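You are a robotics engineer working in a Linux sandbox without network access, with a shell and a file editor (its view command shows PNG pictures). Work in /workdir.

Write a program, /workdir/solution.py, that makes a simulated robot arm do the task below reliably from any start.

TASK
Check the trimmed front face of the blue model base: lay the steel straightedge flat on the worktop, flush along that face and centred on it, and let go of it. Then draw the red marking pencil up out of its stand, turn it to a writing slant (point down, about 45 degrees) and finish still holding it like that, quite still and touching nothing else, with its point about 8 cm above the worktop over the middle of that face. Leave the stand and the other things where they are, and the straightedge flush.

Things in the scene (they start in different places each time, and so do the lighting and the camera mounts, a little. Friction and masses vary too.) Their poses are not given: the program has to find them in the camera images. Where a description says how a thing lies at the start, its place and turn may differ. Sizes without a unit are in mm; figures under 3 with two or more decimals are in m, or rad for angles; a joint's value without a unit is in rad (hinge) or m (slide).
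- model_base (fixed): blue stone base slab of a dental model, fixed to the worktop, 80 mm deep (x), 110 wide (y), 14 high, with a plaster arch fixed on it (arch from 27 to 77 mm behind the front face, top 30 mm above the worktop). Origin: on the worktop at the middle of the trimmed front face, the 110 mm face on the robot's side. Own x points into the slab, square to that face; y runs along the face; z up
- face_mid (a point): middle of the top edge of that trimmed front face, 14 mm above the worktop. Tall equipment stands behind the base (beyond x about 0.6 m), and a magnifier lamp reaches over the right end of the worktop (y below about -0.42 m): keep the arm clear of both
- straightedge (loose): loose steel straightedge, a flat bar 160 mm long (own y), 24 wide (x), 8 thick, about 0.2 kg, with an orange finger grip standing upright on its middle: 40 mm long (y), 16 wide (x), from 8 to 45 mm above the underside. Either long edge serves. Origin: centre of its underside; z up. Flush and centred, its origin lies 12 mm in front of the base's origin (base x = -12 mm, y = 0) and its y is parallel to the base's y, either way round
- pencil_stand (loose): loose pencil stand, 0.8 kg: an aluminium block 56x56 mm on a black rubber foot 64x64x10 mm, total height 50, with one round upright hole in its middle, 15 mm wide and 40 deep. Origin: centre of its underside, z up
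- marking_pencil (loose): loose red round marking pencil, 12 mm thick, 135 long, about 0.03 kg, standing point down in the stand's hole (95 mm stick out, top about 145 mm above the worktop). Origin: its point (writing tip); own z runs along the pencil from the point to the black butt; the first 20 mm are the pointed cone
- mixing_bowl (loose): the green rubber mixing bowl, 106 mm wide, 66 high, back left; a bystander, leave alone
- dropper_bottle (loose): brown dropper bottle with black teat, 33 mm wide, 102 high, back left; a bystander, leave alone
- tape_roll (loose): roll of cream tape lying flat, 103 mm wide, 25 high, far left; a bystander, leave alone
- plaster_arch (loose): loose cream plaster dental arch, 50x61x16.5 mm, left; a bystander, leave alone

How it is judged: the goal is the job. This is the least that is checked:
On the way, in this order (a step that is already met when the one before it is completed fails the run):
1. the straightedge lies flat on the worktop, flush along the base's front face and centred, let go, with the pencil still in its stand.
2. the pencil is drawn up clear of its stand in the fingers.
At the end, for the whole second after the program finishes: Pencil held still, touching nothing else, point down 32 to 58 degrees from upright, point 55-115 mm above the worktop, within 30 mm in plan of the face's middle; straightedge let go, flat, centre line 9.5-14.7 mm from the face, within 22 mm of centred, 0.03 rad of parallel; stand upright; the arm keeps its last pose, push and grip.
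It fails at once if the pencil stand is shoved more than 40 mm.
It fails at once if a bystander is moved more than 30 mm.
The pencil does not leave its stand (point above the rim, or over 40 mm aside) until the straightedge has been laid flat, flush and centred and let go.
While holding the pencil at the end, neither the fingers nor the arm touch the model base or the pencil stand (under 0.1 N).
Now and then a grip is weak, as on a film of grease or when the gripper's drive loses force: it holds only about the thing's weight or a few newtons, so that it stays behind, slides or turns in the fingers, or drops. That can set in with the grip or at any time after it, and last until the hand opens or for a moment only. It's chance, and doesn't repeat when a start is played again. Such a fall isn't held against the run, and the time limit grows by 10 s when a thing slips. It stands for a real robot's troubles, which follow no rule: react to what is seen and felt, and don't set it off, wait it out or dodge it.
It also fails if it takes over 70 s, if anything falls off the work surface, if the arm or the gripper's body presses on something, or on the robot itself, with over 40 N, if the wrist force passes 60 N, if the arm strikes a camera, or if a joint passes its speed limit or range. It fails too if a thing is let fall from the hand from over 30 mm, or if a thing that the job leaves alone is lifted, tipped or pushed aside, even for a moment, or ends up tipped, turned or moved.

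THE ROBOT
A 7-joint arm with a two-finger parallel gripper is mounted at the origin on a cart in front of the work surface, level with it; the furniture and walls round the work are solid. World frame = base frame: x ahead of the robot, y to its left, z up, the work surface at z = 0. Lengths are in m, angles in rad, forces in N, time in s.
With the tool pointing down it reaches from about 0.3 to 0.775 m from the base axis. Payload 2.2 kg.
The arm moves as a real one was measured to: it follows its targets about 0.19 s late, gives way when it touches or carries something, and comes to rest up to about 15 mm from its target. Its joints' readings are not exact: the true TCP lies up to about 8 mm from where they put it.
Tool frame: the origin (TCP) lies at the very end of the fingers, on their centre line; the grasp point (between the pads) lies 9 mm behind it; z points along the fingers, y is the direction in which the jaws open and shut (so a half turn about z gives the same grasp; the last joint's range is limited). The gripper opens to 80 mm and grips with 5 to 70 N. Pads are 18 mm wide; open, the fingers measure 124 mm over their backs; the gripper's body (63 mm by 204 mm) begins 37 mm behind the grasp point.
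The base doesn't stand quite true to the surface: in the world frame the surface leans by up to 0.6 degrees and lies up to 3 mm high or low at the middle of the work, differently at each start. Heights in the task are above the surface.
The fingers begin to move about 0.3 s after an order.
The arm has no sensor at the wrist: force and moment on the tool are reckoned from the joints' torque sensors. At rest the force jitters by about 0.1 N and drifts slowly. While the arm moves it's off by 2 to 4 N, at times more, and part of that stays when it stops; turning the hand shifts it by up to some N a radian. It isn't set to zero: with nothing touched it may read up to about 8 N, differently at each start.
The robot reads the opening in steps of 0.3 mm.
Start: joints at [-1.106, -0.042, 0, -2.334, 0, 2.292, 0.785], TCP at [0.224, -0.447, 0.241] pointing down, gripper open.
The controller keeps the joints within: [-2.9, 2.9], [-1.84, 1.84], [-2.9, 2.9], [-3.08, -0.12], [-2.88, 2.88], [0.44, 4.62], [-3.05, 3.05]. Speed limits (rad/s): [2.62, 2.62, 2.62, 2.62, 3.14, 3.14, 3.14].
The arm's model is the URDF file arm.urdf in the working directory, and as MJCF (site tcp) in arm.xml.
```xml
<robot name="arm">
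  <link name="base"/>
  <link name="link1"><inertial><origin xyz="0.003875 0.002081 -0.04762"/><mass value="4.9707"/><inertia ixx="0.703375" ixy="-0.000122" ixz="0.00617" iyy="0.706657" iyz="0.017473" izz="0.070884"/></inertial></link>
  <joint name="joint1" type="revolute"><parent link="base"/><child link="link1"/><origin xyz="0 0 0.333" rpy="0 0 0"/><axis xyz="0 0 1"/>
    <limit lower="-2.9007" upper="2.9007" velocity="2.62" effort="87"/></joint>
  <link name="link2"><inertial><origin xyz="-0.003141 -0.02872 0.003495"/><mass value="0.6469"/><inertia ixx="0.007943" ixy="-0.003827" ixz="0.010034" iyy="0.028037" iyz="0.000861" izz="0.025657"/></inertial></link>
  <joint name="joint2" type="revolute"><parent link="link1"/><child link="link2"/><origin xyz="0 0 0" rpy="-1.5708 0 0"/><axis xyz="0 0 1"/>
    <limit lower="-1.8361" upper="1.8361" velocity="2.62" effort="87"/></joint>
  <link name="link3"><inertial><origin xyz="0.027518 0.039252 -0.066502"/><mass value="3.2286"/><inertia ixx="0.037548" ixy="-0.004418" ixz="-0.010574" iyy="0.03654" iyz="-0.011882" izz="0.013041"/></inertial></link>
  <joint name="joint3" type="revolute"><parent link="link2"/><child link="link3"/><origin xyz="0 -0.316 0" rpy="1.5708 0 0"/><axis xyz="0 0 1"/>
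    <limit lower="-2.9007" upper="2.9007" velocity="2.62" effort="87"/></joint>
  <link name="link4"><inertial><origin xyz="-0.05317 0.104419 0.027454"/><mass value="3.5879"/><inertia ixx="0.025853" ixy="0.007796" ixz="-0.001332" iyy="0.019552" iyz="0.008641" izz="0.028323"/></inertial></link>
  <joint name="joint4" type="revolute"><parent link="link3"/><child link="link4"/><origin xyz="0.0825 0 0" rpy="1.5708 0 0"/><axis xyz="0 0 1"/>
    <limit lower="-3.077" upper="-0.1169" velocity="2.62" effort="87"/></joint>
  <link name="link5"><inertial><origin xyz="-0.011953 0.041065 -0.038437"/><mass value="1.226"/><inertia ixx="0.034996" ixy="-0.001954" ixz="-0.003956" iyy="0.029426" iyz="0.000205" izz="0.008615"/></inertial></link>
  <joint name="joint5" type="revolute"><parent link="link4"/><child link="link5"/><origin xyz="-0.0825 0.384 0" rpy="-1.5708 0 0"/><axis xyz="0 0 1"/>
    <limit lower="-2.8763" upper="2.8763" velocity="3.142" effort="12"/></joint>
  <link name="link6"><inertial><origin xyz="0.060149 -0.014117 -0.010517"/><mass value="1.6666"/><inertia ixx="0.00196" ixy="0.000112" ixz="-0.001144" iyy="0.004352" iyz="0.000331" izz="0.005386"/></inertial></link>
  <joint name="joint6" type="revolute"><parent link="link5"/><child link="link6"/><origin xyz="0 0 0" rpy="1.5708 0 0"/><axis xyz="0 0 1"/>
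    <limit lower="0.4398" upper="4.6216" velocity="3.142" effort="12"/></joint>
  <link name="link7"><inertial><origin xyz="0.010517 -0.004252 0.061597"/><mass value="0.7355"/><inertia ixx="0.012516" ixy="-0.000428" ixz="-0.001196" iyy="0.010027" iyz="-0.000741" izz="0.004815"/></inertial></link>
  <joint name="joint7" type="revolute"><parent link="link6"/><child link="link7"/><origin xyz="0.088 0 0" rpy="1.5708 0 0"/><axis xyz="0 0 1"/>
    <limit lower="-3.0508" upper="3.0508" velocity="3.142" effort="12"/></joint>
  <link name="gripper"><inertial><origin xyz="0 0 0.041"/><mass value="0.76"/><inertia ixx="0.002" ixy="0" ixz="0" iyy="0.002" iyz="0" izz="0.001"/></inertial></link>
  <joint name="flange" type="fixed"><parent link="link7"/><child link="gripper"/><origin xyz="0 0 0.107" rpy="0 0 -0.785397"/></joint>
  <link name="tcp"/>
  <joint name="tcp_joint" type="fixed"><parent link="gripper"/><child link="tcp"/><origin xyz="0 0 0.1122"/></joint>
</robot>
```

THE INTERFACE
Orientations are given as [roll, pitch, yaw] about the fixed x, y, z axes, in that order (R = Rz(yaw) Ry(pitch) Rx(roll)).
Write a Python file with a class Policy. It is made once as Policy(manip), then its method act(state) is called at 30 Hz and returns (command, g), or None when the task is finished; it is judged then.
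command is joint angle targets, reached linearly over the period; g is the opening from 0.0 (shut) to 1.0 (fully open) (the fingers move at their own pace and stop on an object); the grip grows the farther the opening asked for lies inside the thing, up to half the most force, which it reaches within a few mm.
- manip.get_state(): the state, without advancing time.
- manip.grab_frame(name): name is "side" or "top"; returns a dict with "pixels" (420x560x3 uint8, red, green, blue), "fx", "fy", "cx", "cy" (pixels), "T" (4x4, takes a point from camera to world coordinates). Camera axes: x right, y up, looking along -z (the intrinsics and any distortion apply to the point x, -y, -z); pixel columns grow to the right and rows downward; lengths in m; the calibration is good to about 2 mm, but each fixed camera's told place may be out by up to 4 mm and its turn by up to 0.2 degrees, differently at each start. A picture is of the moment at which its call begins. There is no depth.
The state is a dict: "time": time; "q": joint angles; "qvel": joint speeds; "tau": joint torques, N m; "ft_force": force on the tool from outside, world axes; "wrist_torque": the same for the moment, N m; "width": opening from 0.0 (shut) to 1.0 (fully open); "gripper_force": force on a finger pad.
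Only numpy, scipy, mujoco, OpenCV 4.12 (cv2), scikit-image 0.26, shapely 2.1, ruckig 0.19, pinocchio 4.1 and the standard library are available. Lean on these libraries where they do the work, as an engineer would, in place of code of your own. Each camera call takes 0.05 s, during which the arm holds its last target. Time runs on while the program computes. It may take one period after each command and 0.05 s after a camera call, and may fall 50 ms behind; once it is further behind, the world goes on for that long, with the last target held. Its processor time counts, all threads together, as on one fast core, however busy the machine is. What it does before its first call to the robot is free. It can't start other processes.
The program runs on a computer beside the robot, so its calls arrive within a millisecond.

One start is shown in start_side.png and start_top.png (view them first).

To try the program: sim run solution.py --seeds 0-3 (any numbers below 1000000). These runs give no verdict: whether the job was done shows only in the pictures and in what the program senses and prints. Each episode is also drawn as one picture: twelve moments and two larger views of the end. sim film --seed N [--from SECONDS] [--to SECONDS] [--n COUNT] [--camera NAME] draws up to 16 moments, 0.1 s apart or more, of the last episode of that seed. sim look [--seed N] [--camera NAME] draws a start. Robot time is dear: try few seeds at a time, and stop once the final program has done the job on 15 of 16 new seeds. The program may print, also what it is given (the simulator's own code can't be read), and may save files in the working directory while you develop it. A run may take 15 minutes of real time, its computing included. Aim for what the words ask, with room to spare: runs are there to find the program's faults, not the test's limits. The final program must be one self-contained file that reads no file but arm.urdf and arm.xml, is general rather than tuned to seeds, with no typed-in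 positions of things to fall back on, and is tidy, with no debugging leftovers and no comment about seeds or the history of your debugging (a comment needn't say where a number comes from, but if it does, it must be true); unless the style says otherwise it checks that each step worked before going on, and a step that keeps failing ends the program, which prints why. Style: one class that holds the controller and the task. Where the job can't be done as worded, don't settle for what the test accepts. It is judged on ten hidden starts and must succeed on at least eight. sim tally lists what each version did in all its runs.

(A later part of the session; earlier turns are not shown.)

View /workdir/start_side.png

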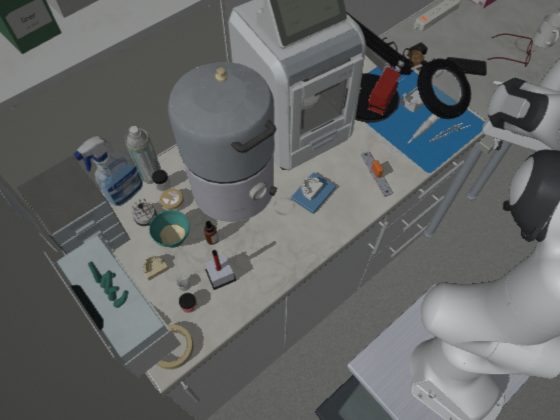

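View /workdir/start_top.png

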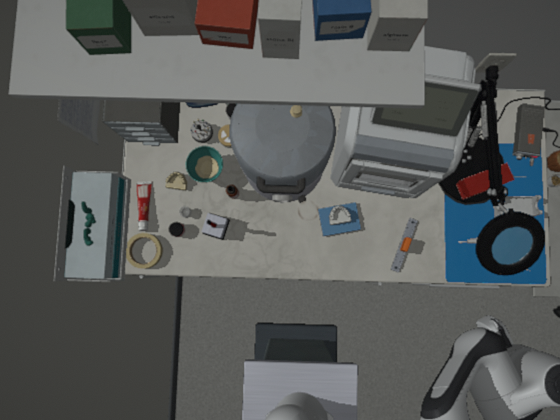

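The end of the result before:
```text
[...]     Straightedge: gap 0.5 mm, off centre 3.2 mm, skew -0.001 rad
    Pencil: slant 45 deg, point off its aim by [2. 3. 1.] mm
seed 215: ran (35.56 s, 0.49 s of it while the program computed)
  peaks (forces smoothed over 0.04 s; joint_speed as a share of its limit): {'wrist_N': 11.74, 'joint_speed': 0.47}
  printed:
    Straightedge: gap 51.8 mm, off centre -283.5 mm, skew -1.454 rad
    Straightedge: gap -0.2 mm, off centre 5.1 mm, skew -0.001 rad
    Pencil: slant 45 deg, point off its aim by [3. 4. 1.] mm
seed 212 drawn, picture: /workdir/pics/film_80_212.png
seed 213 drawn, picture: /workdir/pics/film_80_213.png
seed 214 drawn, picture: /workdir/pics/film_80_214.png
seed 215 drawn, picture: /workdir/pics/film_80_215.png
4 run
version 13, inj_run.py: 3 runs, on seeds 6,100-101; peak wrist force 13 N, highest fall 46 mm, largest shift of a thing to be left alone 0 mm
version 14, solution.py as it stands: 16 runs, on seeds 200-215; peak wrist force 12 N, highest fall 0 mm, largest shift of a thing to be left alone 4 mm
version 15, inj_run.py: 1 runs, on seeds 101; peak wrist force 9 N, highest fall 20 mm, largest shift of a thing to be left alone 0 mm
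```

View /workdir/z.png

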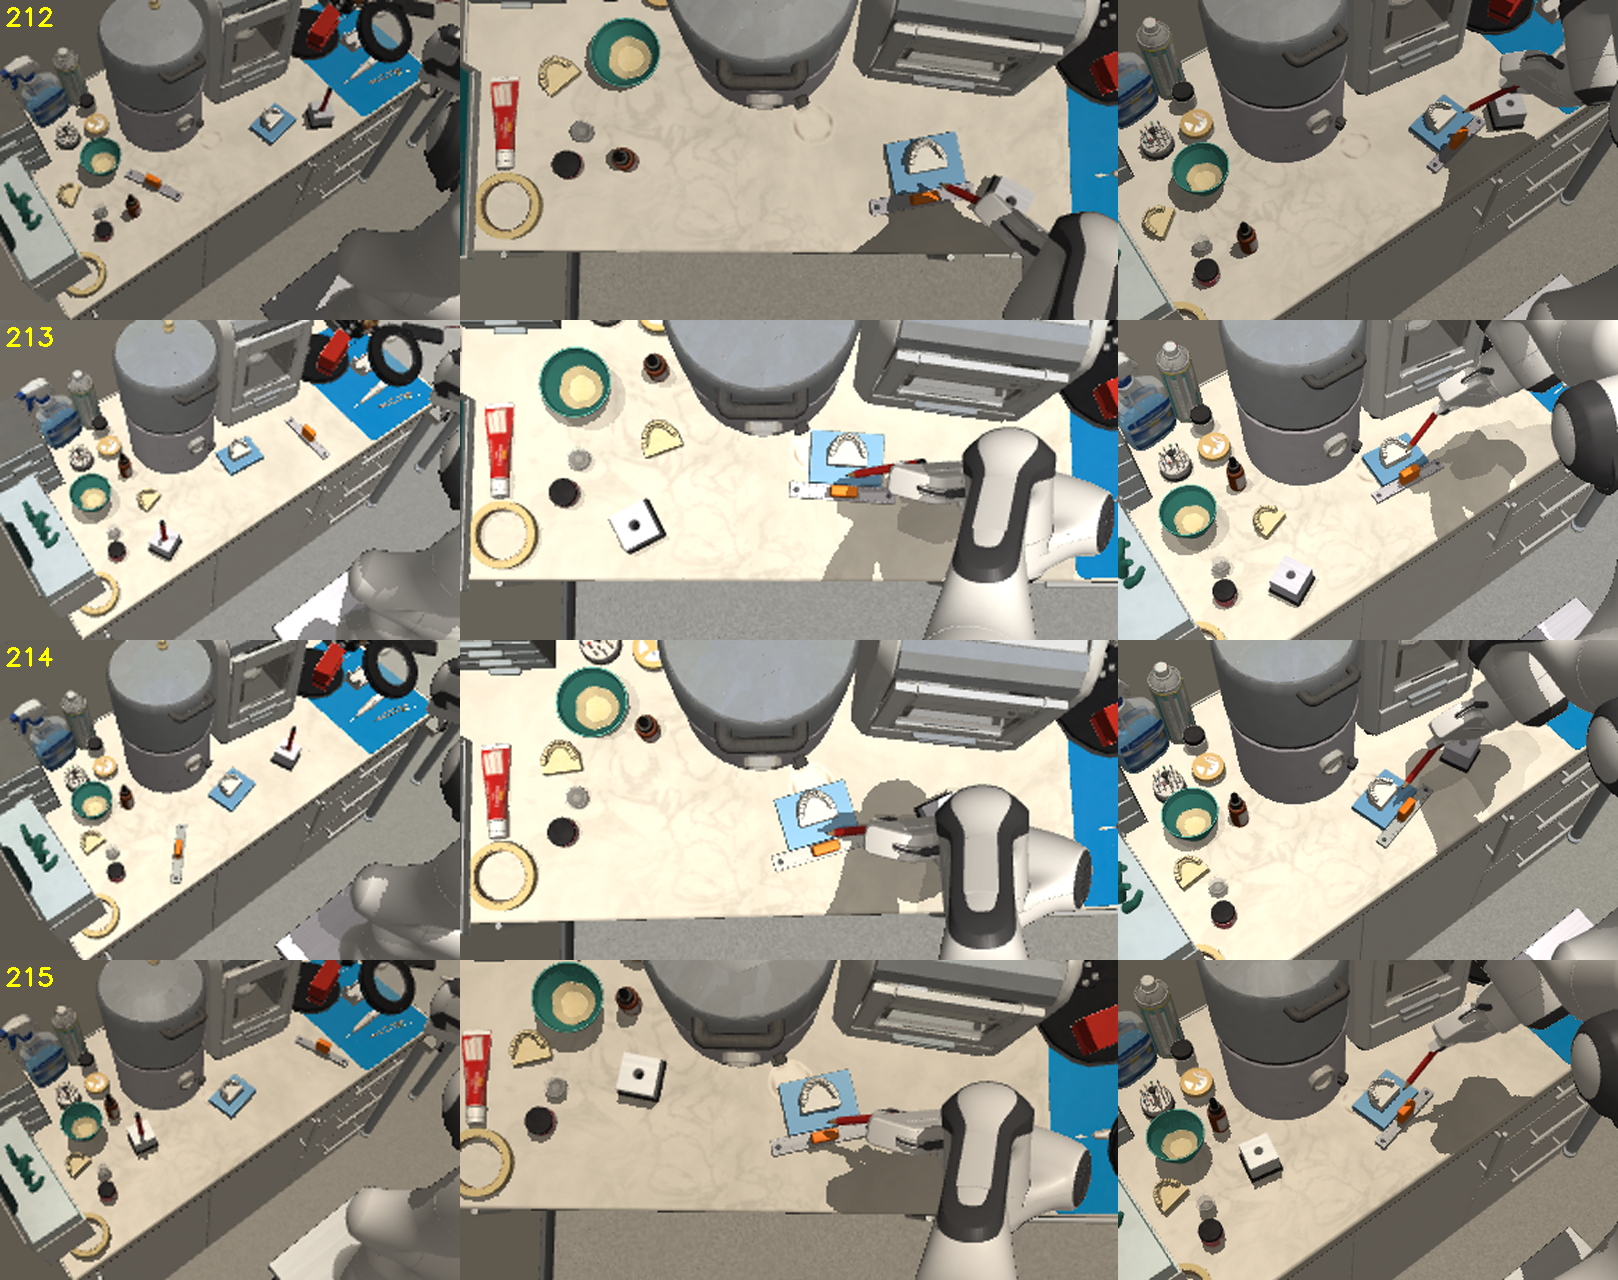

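```bash
cd /workdir && sim film --seed 212 --from 0 --to 53 --n 2 --camera top; sim film --help 2>&1 | head -20; python - <<'E'
import cv2,glob,numpy as np
rows=[]
for s in range(204,216):
    im=cv2.imread(sorted(glob.glob(f'pics/film_[678]?_{s}.png'))[0])
    a=im[0:225,0:300].astype(int);b=im[450:675,900:1200].astype(int)
    d=np.clip(abs(a-b)*3,0,255).astype(np.uint8)
    r=cv2.resize(d[60:200,60:260],None,fx=2,fy=2,interpolation=cv2.INTER_NEAREST);cv2.putText(r,str(s),(5,25),0,.8,(0,255,255),2);rows.append(r)
cv2.imwrite('z.png',np.vstack([np.hstack(rows[i:i+4]) for i in (0,4,8)]))
E
```

View /workdir/z.png

```text
picture: /workdir/pics/part_2_212.png
usage: sim film [-h] [--seed SEED] [--from START] [--to STOP] [--n N]
                [--camera CAMERA]

options:
  -h, --help       show this help message and exit
  --seed SEED
  --from START
  --to STOP
  --n N
  --camera CAMERA
```

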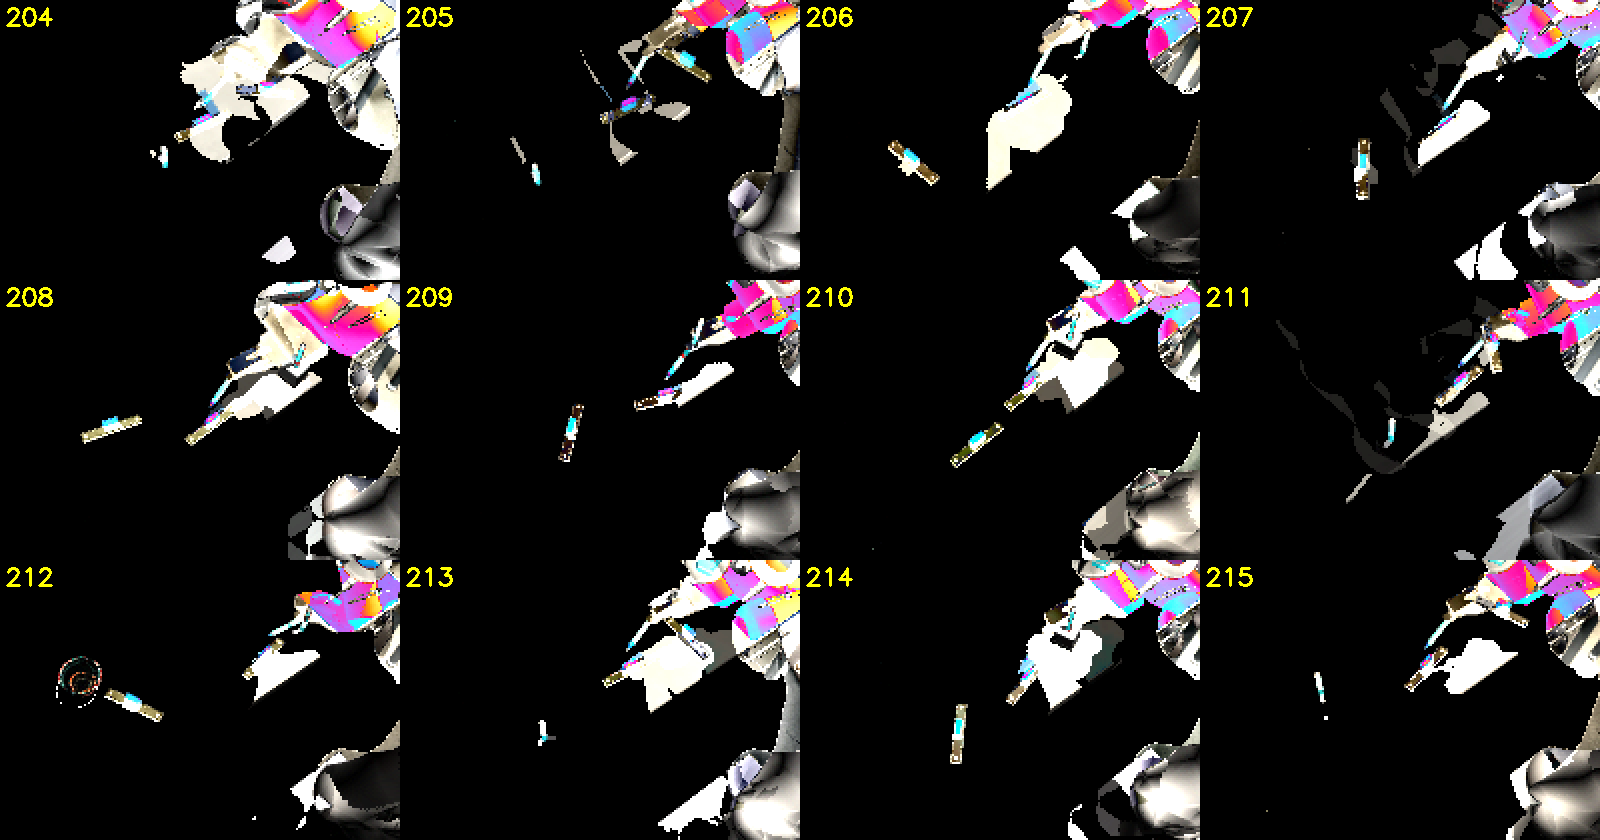

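```bash
cd /workdir && sim film --seed 212 --from 3 --to 12 --n 16 --camera side;  sim film --seed 212 --from 0 --to 12 --n 16 --camera top
```

```text
picture: /workdir/pics/part_3_212.png
picture: /workdir/pics/part_4_212.png
```

View /workdir/pics/part_3_212.png

View /workdir/pics/part_4_212.png

```bash
cd /workdir && cat kin.py off.py grab.py; ls data | head -5
```

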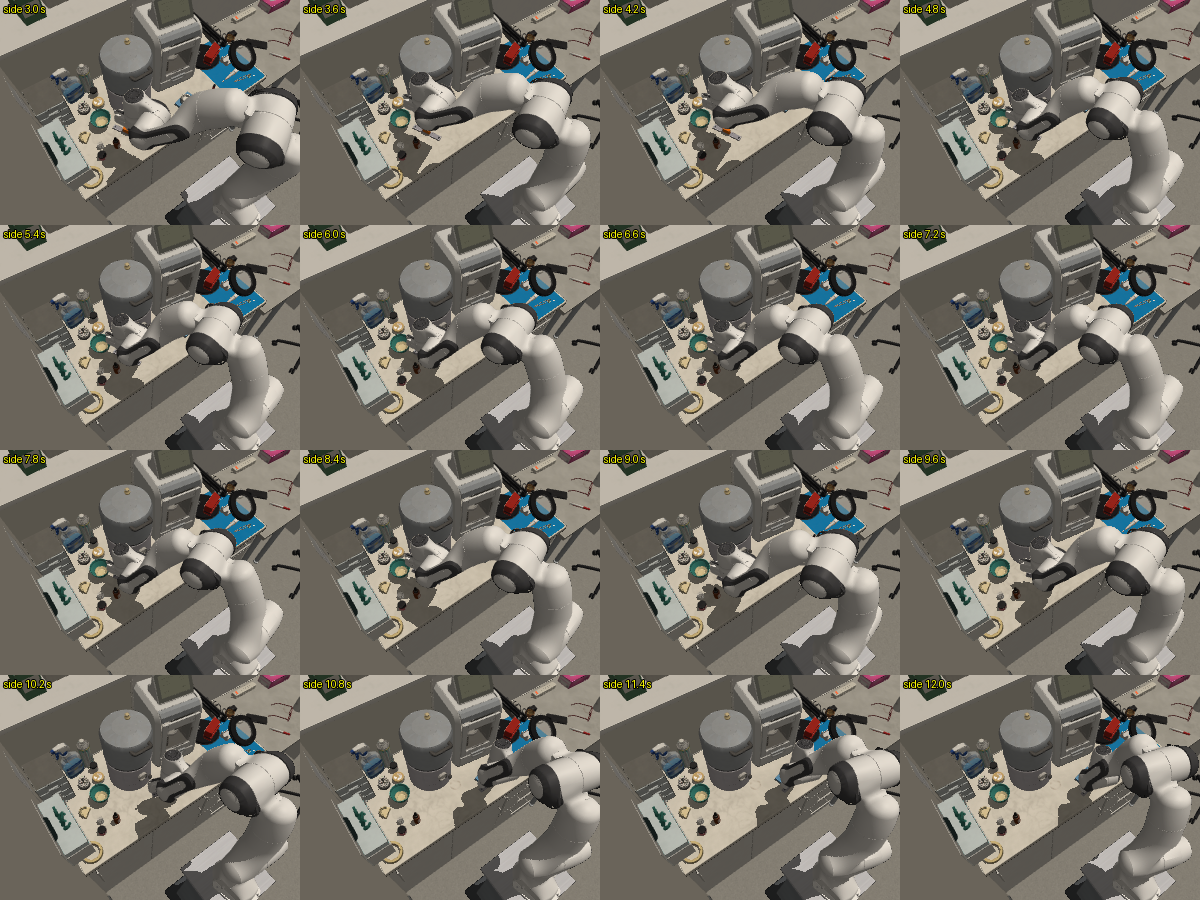

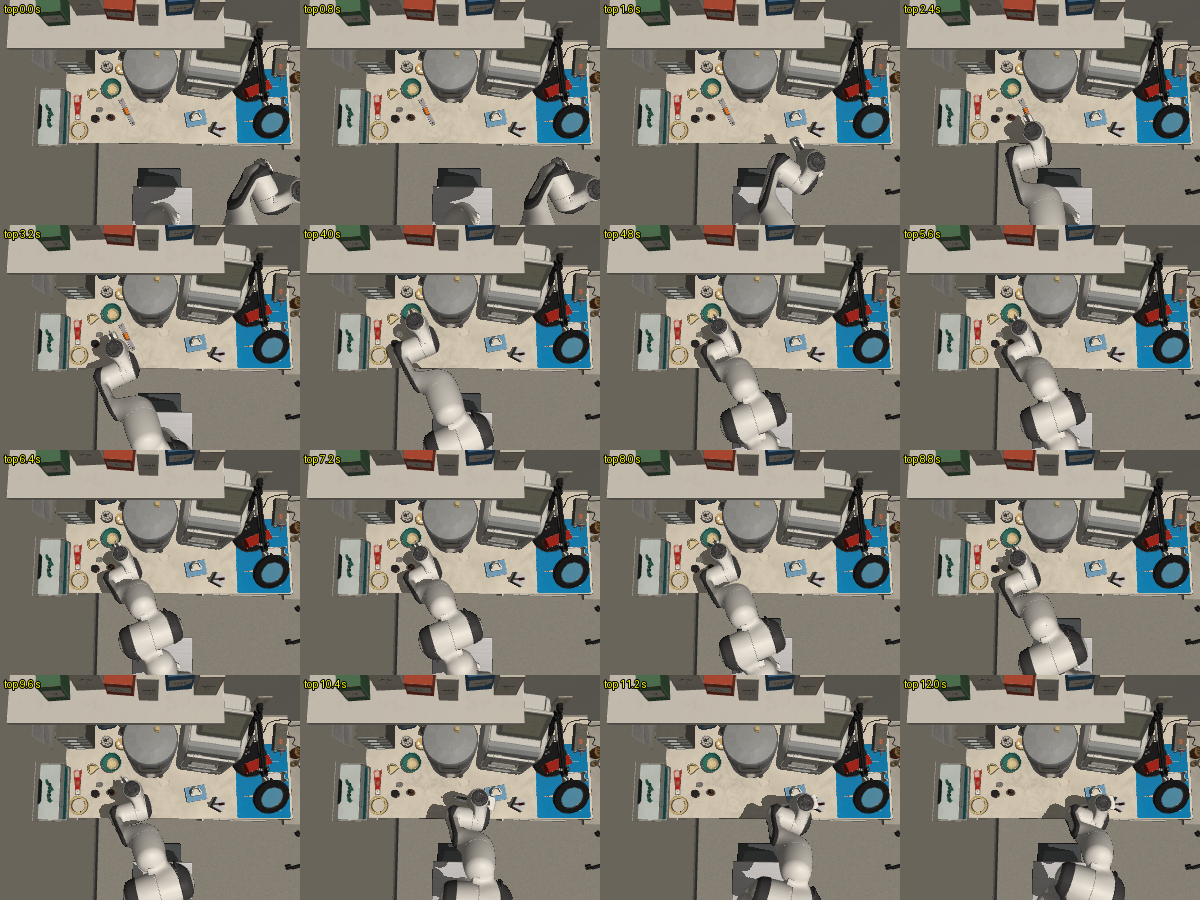

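```text
# kinematic dry run of the planner on random layouts, against a measured model of the fixed equipment
import sys,time,numpy as np,solution as S
from off import make
rng=np.random.default_rng(int(sys.argv[1]));UP=S.UP
def real(b):
    x,y,z,r=b.T;cg=S.corner_gap
    d=[np.hypot(x-.72,y-.06)-.12,np.linalg.norm(b[:,:3]-[.61,.064,.12],axis=1)-.018,np.linalg.norm(b[:,:3]-[.61,.009,.057],axis=1)-.012,
       np.sqrt((x-.59)**2+(z-.345)**2+(y-np.clip(y,.018,.105))**2)-.008,cg(.656+(np.clip(y,-.33,-.09)+.093)*.13-x,abs(y+.21)-.125),cg(np.hypot(x-.49,y+.512)-.095,.14-z)]
    return (np.min(d,0)-r).min()
class K(S.Policy):
    def go(s,route,load=None):
        for pose in S.waypoints([s.pose]+route)[1:]:
            q=s.inverse(pose,s.reference[-1]);s.jump=max(s.jump,abs(q-s.reference[-1]).max());s.reference.append(q);s.pose=pose
            s.real=min(s.real,real(s.body(q,s.opening,load)));s.lim=min(s.lim,(q-s.model.jnt_range[:,0]).min(),(s.model.jnt_range[:,1]-q).min())
            s.obs=min(s.obs,s.gap(q,load))
    def gap(s,q,load):
        x,y,z,r=s.body(q,s.opening,load).T;c=np.array(s.ob)
        return (S.corner_gap(np.hypot(x[:,None]-c[:,0],y[:,None]-c[:,1])-c[:,2],z[:,None]-c[:,3]).min(1)-r).min()
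    def tr(s,g):s.go(s.plan_route(s.pose,g,[S.TRAVEL_Z],s.opening,s.obstacles())[1])
b=make(0);b.survey();import shapely
from shapely.geometry import Polygon,Point
def poly(pts,*p):return Polygon(S.placed(pts,*p)[:,:2]).convex_hull
n=0;bad=0;R=[]
while n<int(sys.argv[2]):
    f=np.r_[rng.uniform(.415,.53),rng.uniform(-.19,.06),0];fy=rng.uniform(-.33,.33);c=np.r_[rng.uniform(.405,.555),rng.uniform(-.34,.3),0];cy=rng.uniform(-1.57,1.57);st=np.r_[rng.uniform(.425,.56),rng.uniform(-.335,.34),0]
    B=poly(S.box((0,.08),(-.055,.055),[0]),*f[:2],fy)|poly(S.box((-.05,0),(-.08,.08),[0]),*f[:2],fy);C=poly(S.box((-.012,.012),(-.08,.08),[0]),*c[:2],cy);T=Point(st[:2]).buffer(.04)
    if min(B.distance(C),B.distance(T),C.distance(T))<.03 or C.bounds[0]<.39 or C.bounds[2]>.595 or C.bounds[1]<-.4:continue
    by=[]
    if sys.argv[1]=='0':
        b=make(n);b.survey();f,fy,st,by=b.face,b.face_yaw,b.stand,b.bystanders;c,cy=b.find_bar()
    n+=1;p=K(None);p.top,p.side=b.top,b.side;p.state=b.state;p.restart_reference(np.r_[.224,-.447,.25,0,0,-1.106]);p.face,p.face_yaw,p.stand,p.bystanders=f,fy,st,by;p.stand_footprint=b.stand_footprint if sys.argv[1]=='0' else T;p.inward=S.placed([1,0,0],0,0,fy)
    p.real=p.lim=p.obs=1;p.jump=0;t=time.process_time();info='';p.ob=p.obstacles()[1:]
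    try:
        for k in range(3):
            p.bar=(c,cy);pl=p.plan_bar();p.opening=pl.opening;p.tr(S.moved(pl.pick,.034*UP));p.go([pl.pick]+pl.route+[pl.place,S.moved(pl.place,.045*UP)]);p.tr(S.PARK)
            info+='[w%.3f lean %.2f h %.2f turn %.1f off %.0f hold %.3f]'%(pl.width,pl.pick[4],pl.route[2][2],pl.place[5]-pl.pick[5],1e3*(pl.place[:3]-f)@np.cross(UP,p.inward),pl.pick[2])
            if pl.approach:break
            c,cy=pl.place[:3]*[1,1,0],fy
        else: raise RuntimeError('staging loop')
        r1=p.real;p.gauge(S.hand_axes(pl.place)[:,1],0);pl.lengthwise and p.gauge(p.inward,0)
        g=p.plan_standing_grasp();p.opening=.04;p.tr(S.moved(g,.048*UP));p.ob=p.obstacles(False);p.go([g,S.moved(g,.085*UP)]);ax=S.hand_axes(g)
        p.pencil=S.SimpleNamespace(point=-.108*UP@ax,axis=UP@ax);p.opening=.012;e=p.plan_writing_pose();p.go(e.route,p.pencil_spheres());e=e.pose
        h=[float(x) for x in p.hidden_shares(p.reference[-1])];info+=' pen %s end %s hid %s r1 %.3f'%(g[4:].round(2),e[3:].round(1),h,r1)
        if len(sys.argv)>3:
            p.bar=(f-.012*p.inward,fy);a=rng.uniform(-np.pi,np.pi);axis=np.array([np.cos(a),np.sin(a),0]);mid=np.r_[rng.uniform(.42,.55),f[1]+rng.choice([-1,1])*rng.uniform(.15,.22),.006]
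            if np.linalg.norm((mid-st)[:2])<.11 or mid[1]<-.33: continue
            p.opening=.04;p.tr(S.PARK);pen=S.SimpleNamespace(point=mid-.07*axis,axis=axis);got=[];p.travel=lambda g:(got.append(g),iter([0]))[1];next(p.pick_up_pencil(pen));g=S.moved(got[0],-.025*UP);p.tr(got[0]);p.go([g]);p.state=dict(q=p.reference[-1]);p.take_pencil_pose(pen.point,axis);p.go([S.moved(g,.085*UP)]);p.opening=.012
            e=p.plan_writing_pose();p.go(e.route,p.pencil_spheres());h=[float(x) for x in p.hidden_shares(p.reference[-1])];info='FALLEN %s %.1f lean %.1f end %s hid %s'%(mid[:2].round(2),a,g[4],e.pose[3:].round(1),h)
        flag=p.real<.004 or p.obs<.006 or p.lim<.08 or p.jump>.5 or min(h)>.3
    except RuntimeError as x: info+=str(x);flag=True;bad+=1
    R.append(time.process_time()-t)
    if flag or sys.argv[1]=='0':print(n-1,'%.1fs'%R[-1],f[:2].round(2),round(fy,2),c[:2].round(2),round(cy,2),st[:2].round(2),'real %.3f obs %.3f lim %.2f jump %.2f'%(p.real,p.obs,p.lim,p.jump),info)
print('bad',bad,'cpu',np.mean(R),max(R))
import sys,time,numpy as np,cv2
from view import load,fs,proj
import solution as S
np.set_printoptions(precision=4,suppress=True,linewidth=200)
class Fake:
    def __init__(s,d):s.d=d
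    def grab_frame(s,n):return s.d[n][0]
def make(i):
    d=load(i);p=S.Policy(Fake(d));p.state=d['st'];pt,ax=p.hand();p.restart_reference(np.r_[pt,0,0,-1.106]);return p
if __name__=='__main__':
  ims=[]
  for i in range(int(sys.argv[1]),len(fs)):
    p=make(i);t=time.process_time();p.survey();b=p.find_bar();t1=time.process_time()
    print(i,'face',p.face[:2],round(p.face_yaw,3),'corr',p.side_correction[:2]*1e3,'bar',b[0],round(b[1],3),'stand',p.stand[:2],len(p.bystanders),round(t1-t,2))
    pl=p.plan_bar(*b);t2=time.process_time()
    print('   bar w',pl.width,pl.flush,'lean',pl.pick[4],'yaws',pl.pick[5].round(2),pl.place[5].round(2),'room',[round(float(p.clearance([e],pl.opening,p.obstacles())),3) for e in(pl.pick,pl.place)],'h',pl.route[2][2].round(3),'lane',pl.route[2][0].round(2),round(t2-t1,2))
    g=p.plan_standing_grasp();t3=time.process_time();ax=S.hand_axes(g)
    p.pencil=S.SimpleNamespace(point=-.108*S.UP@ax,axis=S.UP@ax);p.pose=S.moved(g,.085*S.UP);e=p.plan_writing_pose();r=e.route;room=p.route_pencil(e)
    print('   pen',g[3:],round(p.clearance([p.pose,g],.036,p.obstacles(False)),3),round(t3-t2,2),'end',r[-1],round(room,3),[float(p.hidden_share(f,r[-1])) for f in(p.top,p.side)],round(time.process_time()-t3,2))
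    f=p.top;im=cv2.resize(f['pixels'][130:290,130:460],None,fx=2,fy=2,interpolation=cv2.INTER_CUBIC)
    def dr(P,c):cv2.polylines(im,[((proj(f,P)-[130,130]+.25)*2*16).astype('i4')],True,c,1,cv2.LINE_AA,4)
    dr(S.placed([[0,-.055,.014],[0,.055,.014],[.08,.055,.014],[.08,-.055,.014]],*p.face[:2],p.face_yaw),(255,0,0))
    dr(S.placed([[-.012,-.08,.008],[-.012,.08,.008],[.012,.08,.008],[.012,-.08,.008]],*b[0][:2],b[1]),(255,0,255))
    for o in p.obstacles():dr(S.ring(o[2],o[3])+[*o[:2],0],(255,255,0))
    ims.append(cv2.resize(im,None,fx=.65,fy=.65,interpolation=cv2.INTER_AREA))
  while len(ims)%4:ims.append(ims[0]*0)
  cv2.imwrite('z.png',np.vstack([np.hstack(ims[i:i+4]) for i in range(0,len(ims),4)])[...,::-1])
import numpy as np, pickle, time, os
class Policy:
    def __init__(s, m):
        s.m=m
    def act(s, st):
        d={n:[s.m.grab_frame(n) for _ in range(1)] for n in ('side','top')}
        d['st']=st
        os.makedirs('data',exist_ok=True)
        k=len(os.listdir('data'))
        pickle.dump(d,open('data/g%d_%d.pkl'%(k,int(abs(d['top'][0]['T'][0,3])*1e6)),'wb'))
        print(st)
        for n in ('side','top'):
            print({k:v for k,v in d[n][0].items() if k!='pixels'})
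        return None
g0_420522.pkl
g10_420441.pkl
g11_394585.pkl
g12_394198.pkl
g13_391579.pkl
```

```bash
cd /workdir && sim run grab.py --seeds 212 >/dev/null; cat view.py | head -20; python - <<'E'
import cv2,numpy as np
im=cv2.imread('pics/part_3_212.png');t=[im[225*(i//4):225*(i//4+1),300*(i%4):300*(i%4+1)] for i in range(16)]
for i,a in enumerate(t): print(round(3+.6*i,1),abs(a[108:132,88:100].astype(int)-t[0][108:132,88:100]).mean().round(1),abs(a[108:132,88:100].astype(int)-t[-1][108:132,88:100]).mean().round(1))
r=[cv2.resize(a[85:165,80:160],None,fx=5,fy=5,interpolation=cv2.INTER_CUBIC) for a in t[:12]]
cv2.imwrite('z.png',np.vstack([np.hstack(r[i:i+4]) for i in (0,4,8)]))
from off import *
p=make(len(fs)-1);p.survey();print(fs[-1],p.bar,p.bystanders,p.side_correction,p.shift,p.stand,p.face,p.face_yaw)
pl=p.plan_bar();print(pl)
for o in p.obstacles(): print(o,p.clearance([pl.pick],pl.opening,[o]))
print(p.clearance([pl.pick],pl.opening,[]))
E
```

View /workdir/z.png

```text
import pickle,glob,cv2,numpy as np,sys
fs=sorted(glob.glob('data/g*'),key=lambda f:int(f.split('/g')[1].split('_')[0]))
def load(i): return pickle.load(open(fs[i],'rb'))
def proj(f,P):
    T=f['T'];c=(np.asarray(P)-T[:3,3])@T[:3,:3]
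    return np.stack([f['cx']+f['fx']*c[...,0]/-c[...,2],f['cy']+f['fy']*-c[...,1]/-c[...,2]],-1)
def rect(f,z=0,res=.001):
    xs=np.arange(.75,.3,-res);ys=np.arange(.5,-.5,-res)
    X,Y=np.meshgrid(xs,ys,indexing='ij');uv=proj(f,np.stack([X,Y,X*0+z],-1)).astype('f4')
    return cv2.remap(f['pixels'],uv[...,0],uv[...,1],cv2.INTER_CUBIC)
if __name__=='__main__':
    d=load(0)
    print(np.std(d['top'][0]['pixels'].astype(float)-d['top'][1]['pixels']))
    a=cv2.resize(d['top'][0]['pixels'][170:290,170:450],None,fx=5,fy=5,interpolation=cv2.INTER_NEAREST)
    b=cv2.resize(d['side'][0]['pixels'][130:320,150:430],None,fx=5,fy=5,interpolation=cv2.INTER_NEAREST)
    cv2.imwrite('z.png',np.vstack([a,b])[...,::-1])
    ims=[cv2.resize(rect(load(i)['top'][0]),None,fx=.6,fy=.6) for i in range(12)]
    cv2.imwrite('all.png',np.vstack([np.hstack(ims[i:i+3]) for i in range(0,12,3)])[...,::-1])
    ims=[load(i)['side'][0]['pixels'][80:380,100:500] for i in range(12)]
    cv2.imwrite('alls.png',np.vstack([np.hstack(ims[i:i+4]) for i in range(0,12,4)])[...,::-1])
3.0 0.0 11.1
3.6 0.4 10.9
4.2 0.8 11.0
4.8 0.0 11.1
5.4 0.0 11.1
6.0 0.0 11.1
6.6 11.1 0.2
7.2 11.1 0.2
7.8 11.1 0.0
8.4 11.1 0.0
9.0 11.1 0.0
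9.6 11.1 0.0
10.2 11.1 0.0
10.8 11.1 0.0
11.4 11.1 0.0
12.0 11.1 0.0
data/g44_380950.pkl (array([0.5571, 0.1956, 0.    ]), np.float64(-1.0862261569088965)) [array([0.5143, 0.3641, 0.0218, 0.042 ]), array([0.522, 0.277, 0.02 , 0.102])] [0.0014 0.0019 0.    ] [0.0006 0.0008 0.    ] [ 0.4595 -0.2988  0.    ] [ 0.4815 -0.1895  0.    ] 0.18972636582856617
namespace(pick=array([ 0.5571,  0.1956,  0.031 ,  0.    ,  0.    , -1.0862]), place=array([ 0.4484, -0.1602,  0.031 ,  0.    ,  0.    ,  0.1897]), approach=0.015, lengthwise=True, width=0.04, opening=0.068, route=[array([ 0.5571,  0.1956,  0.111 ,  0.    ,  0.    , -1.0862]), array([ 0.51  ,  0.1956,  0.111 ,  0.    ,  0.    , -1.0862]), array([ 0.4484, -0.1602,  0.111 ,  0.    ,  0.    ,  0.1897]), array([ 0.4484, -0.1602,  0.111 ,  0.    ,  0.    ,  0.1897]), array([ 0.4484, -0.1602,  0.111 ,  0.    ,  0.    ,  0.1897])])
[ 0.5356 -0.1791  0.022   0.028 ] 0.039
[ 0.4595 -0.2988  0.04    0.05  ] 0.039
[ 0.4595 -0.2988  0.008   0.145 ] 0.039
[0.5143 0.3641 0.0218 0.042 ] 0.039
[0.522 0.277 0.02  0.102] 0.036675418626397914
0.039
```

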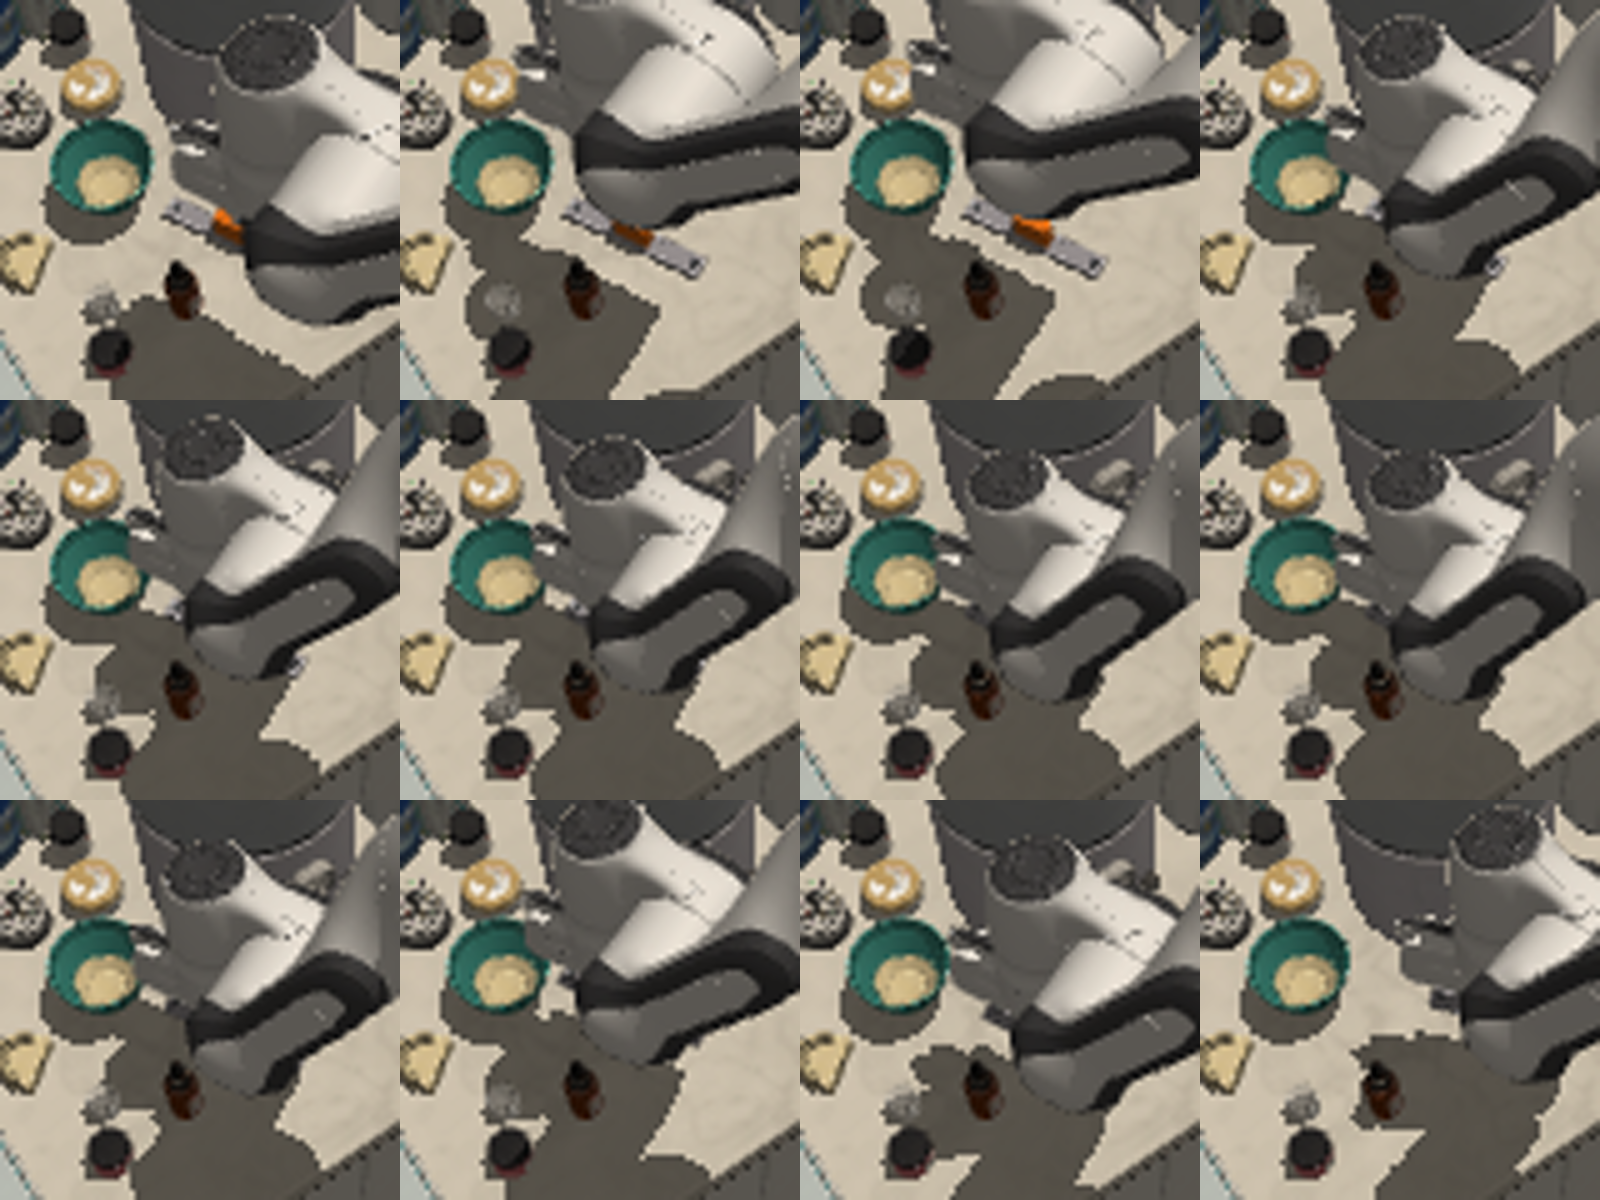

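```bash
cd /workdir && python - <<'E'
from off import *
ims=[]
for i in range(len(fs)):
    p=make(i);p.survey();r,g,b=(p.top[c] for c in 'rgb');im=np.minimum(g-r,3*(g-b)+30)
    bl=[(x.centre[:2].round(3),round(x.width,3),round(x.length,3)) for x in S.blobs(p.top,im,20,.06) if x.length>.03]
    print(i,[round(float(x[2]),3) for x in p.bystanders],bl)
    if i in(44,0,1,2):
        a=p.top['pixels'][130:230,150:270][...,::-1];m=np.clip(im[130:230,150:270]*4,0,255).astype('u1');ims.append(cv2.resize(np.vstack([a,np.dstack([m,m,(m>80)*255]).astype('u1')]),None,fx=3,fy=3,interpolation=0))
        if i==44: print(p.top['pixels'][160:200:3,190:230:4].reshape(-1,3)[::3].tolist())
cv2.imwrite('z.png',np.hstack(ims))
E
```

View /workdir/z.png

```text
0 [0.056, 0.024, 0.02] [(array([0.696, 0.295]), 0.087, 0.105)]
1 [0.056, 0.021, 0.02] [(array([0.694, 0.32 ]), 0.091, 0.103)]
2 [0.056, 0.022, 0.02] [(array([0.694, 0.312]), 0.09, 0.105)]
3 [0.056, 0.024, 0.024, 0.02] [(array([0.697, 0.316]), 0.084, 0.105)]
4 [0.056, 0.022, 0.02] [(array([0.682, 0.305]), 0.105, 0.105)]
5 [0.056, 0.022, 0.02] [(array([0.567, 0.229]), 0.105, 0.105)]
6 [0.056, 0.021, 0.02] [(array([0.696, 0.313]), 0.087, 0.102)]
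7 [0.056, 0.022, 0.02] [(array([0.685, 0.319]), 0.105, 0.106)]
8 [0.056, 0.021, 0.02] [(array([0.665, 0.344]), 0.105, 0.105)]
9 [0.056, 0.023, 0.02] [(array([0.689, 0.311]), 0.1, 0.106)]
10 [0.056, 0.02, 0.02] [(array([0.691, 0.327]), 0.097, 0.103)]
11 [0.056, 0.022, 0.02] [(array([0.668, 0.323]), 0.102, 0.104)]
12 [0.056, 0.022, 0.02] [(array([0.678, 0.367]), 0.104, 0.106)]
13 [0.056, 0.021, 0.02] [(array([0.601, 0.249]), 0.103, 0.103)]
14 [0.056, 0.02, 0.02] [(array([0.693, 0.294]), 0.093, 0.102), (array([ 0.451, -0.097]), 0.07, 0.08)]
15 [0.056, 0.021, 0.02] [(array([0.697, 0.297]), 0.086, 0.106)]
16 [0.056, 0.022, 0.02] [(array([0.679, 0.312]), 0.081, 0.096)]
17 [0.056, 0.022, 0.02] [(array([0.675, 0.339]), 0.104, 0.105)]
18 [0.056, 0.022, 0.02] [(array([0.691, 0.283]), 0.096, 0.105)]
19 [0.056, 0.021, 0.02] [(array([0.697, 0.32 ]), 0.086, 0.103)]
20 [0.056, 0.021, 0.02] [(array([0.694, 0.311]), 0.09, 0.105)]
21 [0.056, 0.021, 0.02] [(array([0.694, 0.326]), 0.076, 0.094)]
22 [0.056, 0.022, 0.02] [(array([0.695, 0.312]), 0.088, 0.103)]
23 [0.056, 0.021, 0.026, 0.02] [(array([0.697, 0.312]), 0.086, 0.103)]
24 [0.056, 0.022, 0.02] [(array([0.693, 0.321]), 0.093, 0.104)]
25 [0.056, 0.021, 0.02] [(array([0.615, 0.262]), 0.013, 0.06), (array([0.573, 0.232]), 0.095, 0.103)]
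26 [0.056, 0.022, 0.02] [(array([0.576, 0.239]), 0.103, 0.105)]
27 [0.056, 0.022, 0.02] [(array([0.623, 0.25 ]), 0.102, 0.105)]
28 [0.056, 0.022, 0.02] [(array([0.697, 0.332]), 0.086, 0.104)]
29 [0.056, 0.021, 0.02] [(array([0.672, 0.315]), 0.095, 0.104)]
30 [0.056, 0.021, 0.02] [(array([0.694, 0.316]), 0.091, 0.102)]
31 [0.056, 0.022, 0.02] [(array([0.694, 0.339]), 0.09, 0.105)]
32 [0.056, 0.021, 0.02] [(array([0.666, 0.296]), 0.102, 0.105)]
33 [0.056, 0.022, 0.02] [(array([0.696, 0.316]), 0.087, 0.105)]
34 [0.056, 0.02, 0.02] [(array([0.694, 0.31 ]), 0.091, 0.105)]
35 [0.056, 0.022, 0.02] [(array([0.707, 0.313]), 0.075, 0.095)]
36 [0.056, 0.022, 0.02] [(array([0.587, 0.262]), 0.104, 0.105)]
37 [0.056, 0.023, 0.02] [(array([0.659, 0.374]), 0.103, 0.105)]
38 [0.056, 0.022, 0.02] [(array([0.716, 0.4  ]), 0.006, 0.034), (array([0.691, 0.351]), 0.095, 0.097)]
39 [0.056, 0.022, 0.02] [(array([0.695, 0.314]), 0.088, 0.105)]
40 [0.056, 0.023, 0.02] [(array([0.693, 0.309]), 0.093, 0.104)]
41 [0.056, 0.023, 0.02] [(array([0.729, 0.356]), 0.007, 0.033), (array([0.693, 0.316]), 0.093, 0.102)]
42 [0.056, 0.022, 0.02] [(array([0.727, 0.359]), 0.006, 0.032), (array([0.696, 0.312]), 0.087, 0.103)]
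43 [0.056, 0.021, 0.02] [(array([0.696, 0.334]), 0.087, 0.108)]
44 [0.022, 0.02] [(array([0.683, 0.296]), 0.062, 0.097)]
[[151, 147, 137], [56, 87, 80], [153, 142, 114], [44, 60, 55], [58, 87, 80], [159, 148, 119], [115, 107, 86], [60, 80, 72], [147, 136, 109], [150, 140, 114], [153, 149, 138], [55, 83, 77], [150, 139, 110], [48, 58, 53], [52, 72, 66], [141, 131, 108], [116, 110, 91], [72, 70, 65], [52, 76, 70], [99, 97, 80], [146, 142, 132], [68, 80, 73], [48, 66, 61], [148, 144, 134], [132, 128, 118], [67, 73, 68], [146, 143, 132], [146, 142, 132], [145, 141, 130], [149, 145, 134], [148, 144, 134], [148, 144, 134], [146, 142, 131], [107, 105, 106], [151, 147, 136], [148, 145, 135], [149, 145, 134], [144, 140, 130], [146, 142, 131], [143, 138, 128], [146, 142, 132], [146, 142, 132], [142, 138, 128], [141, 136, 126], [144, 140, 130], [146, 142, 132], [141, 136, 126]]
```

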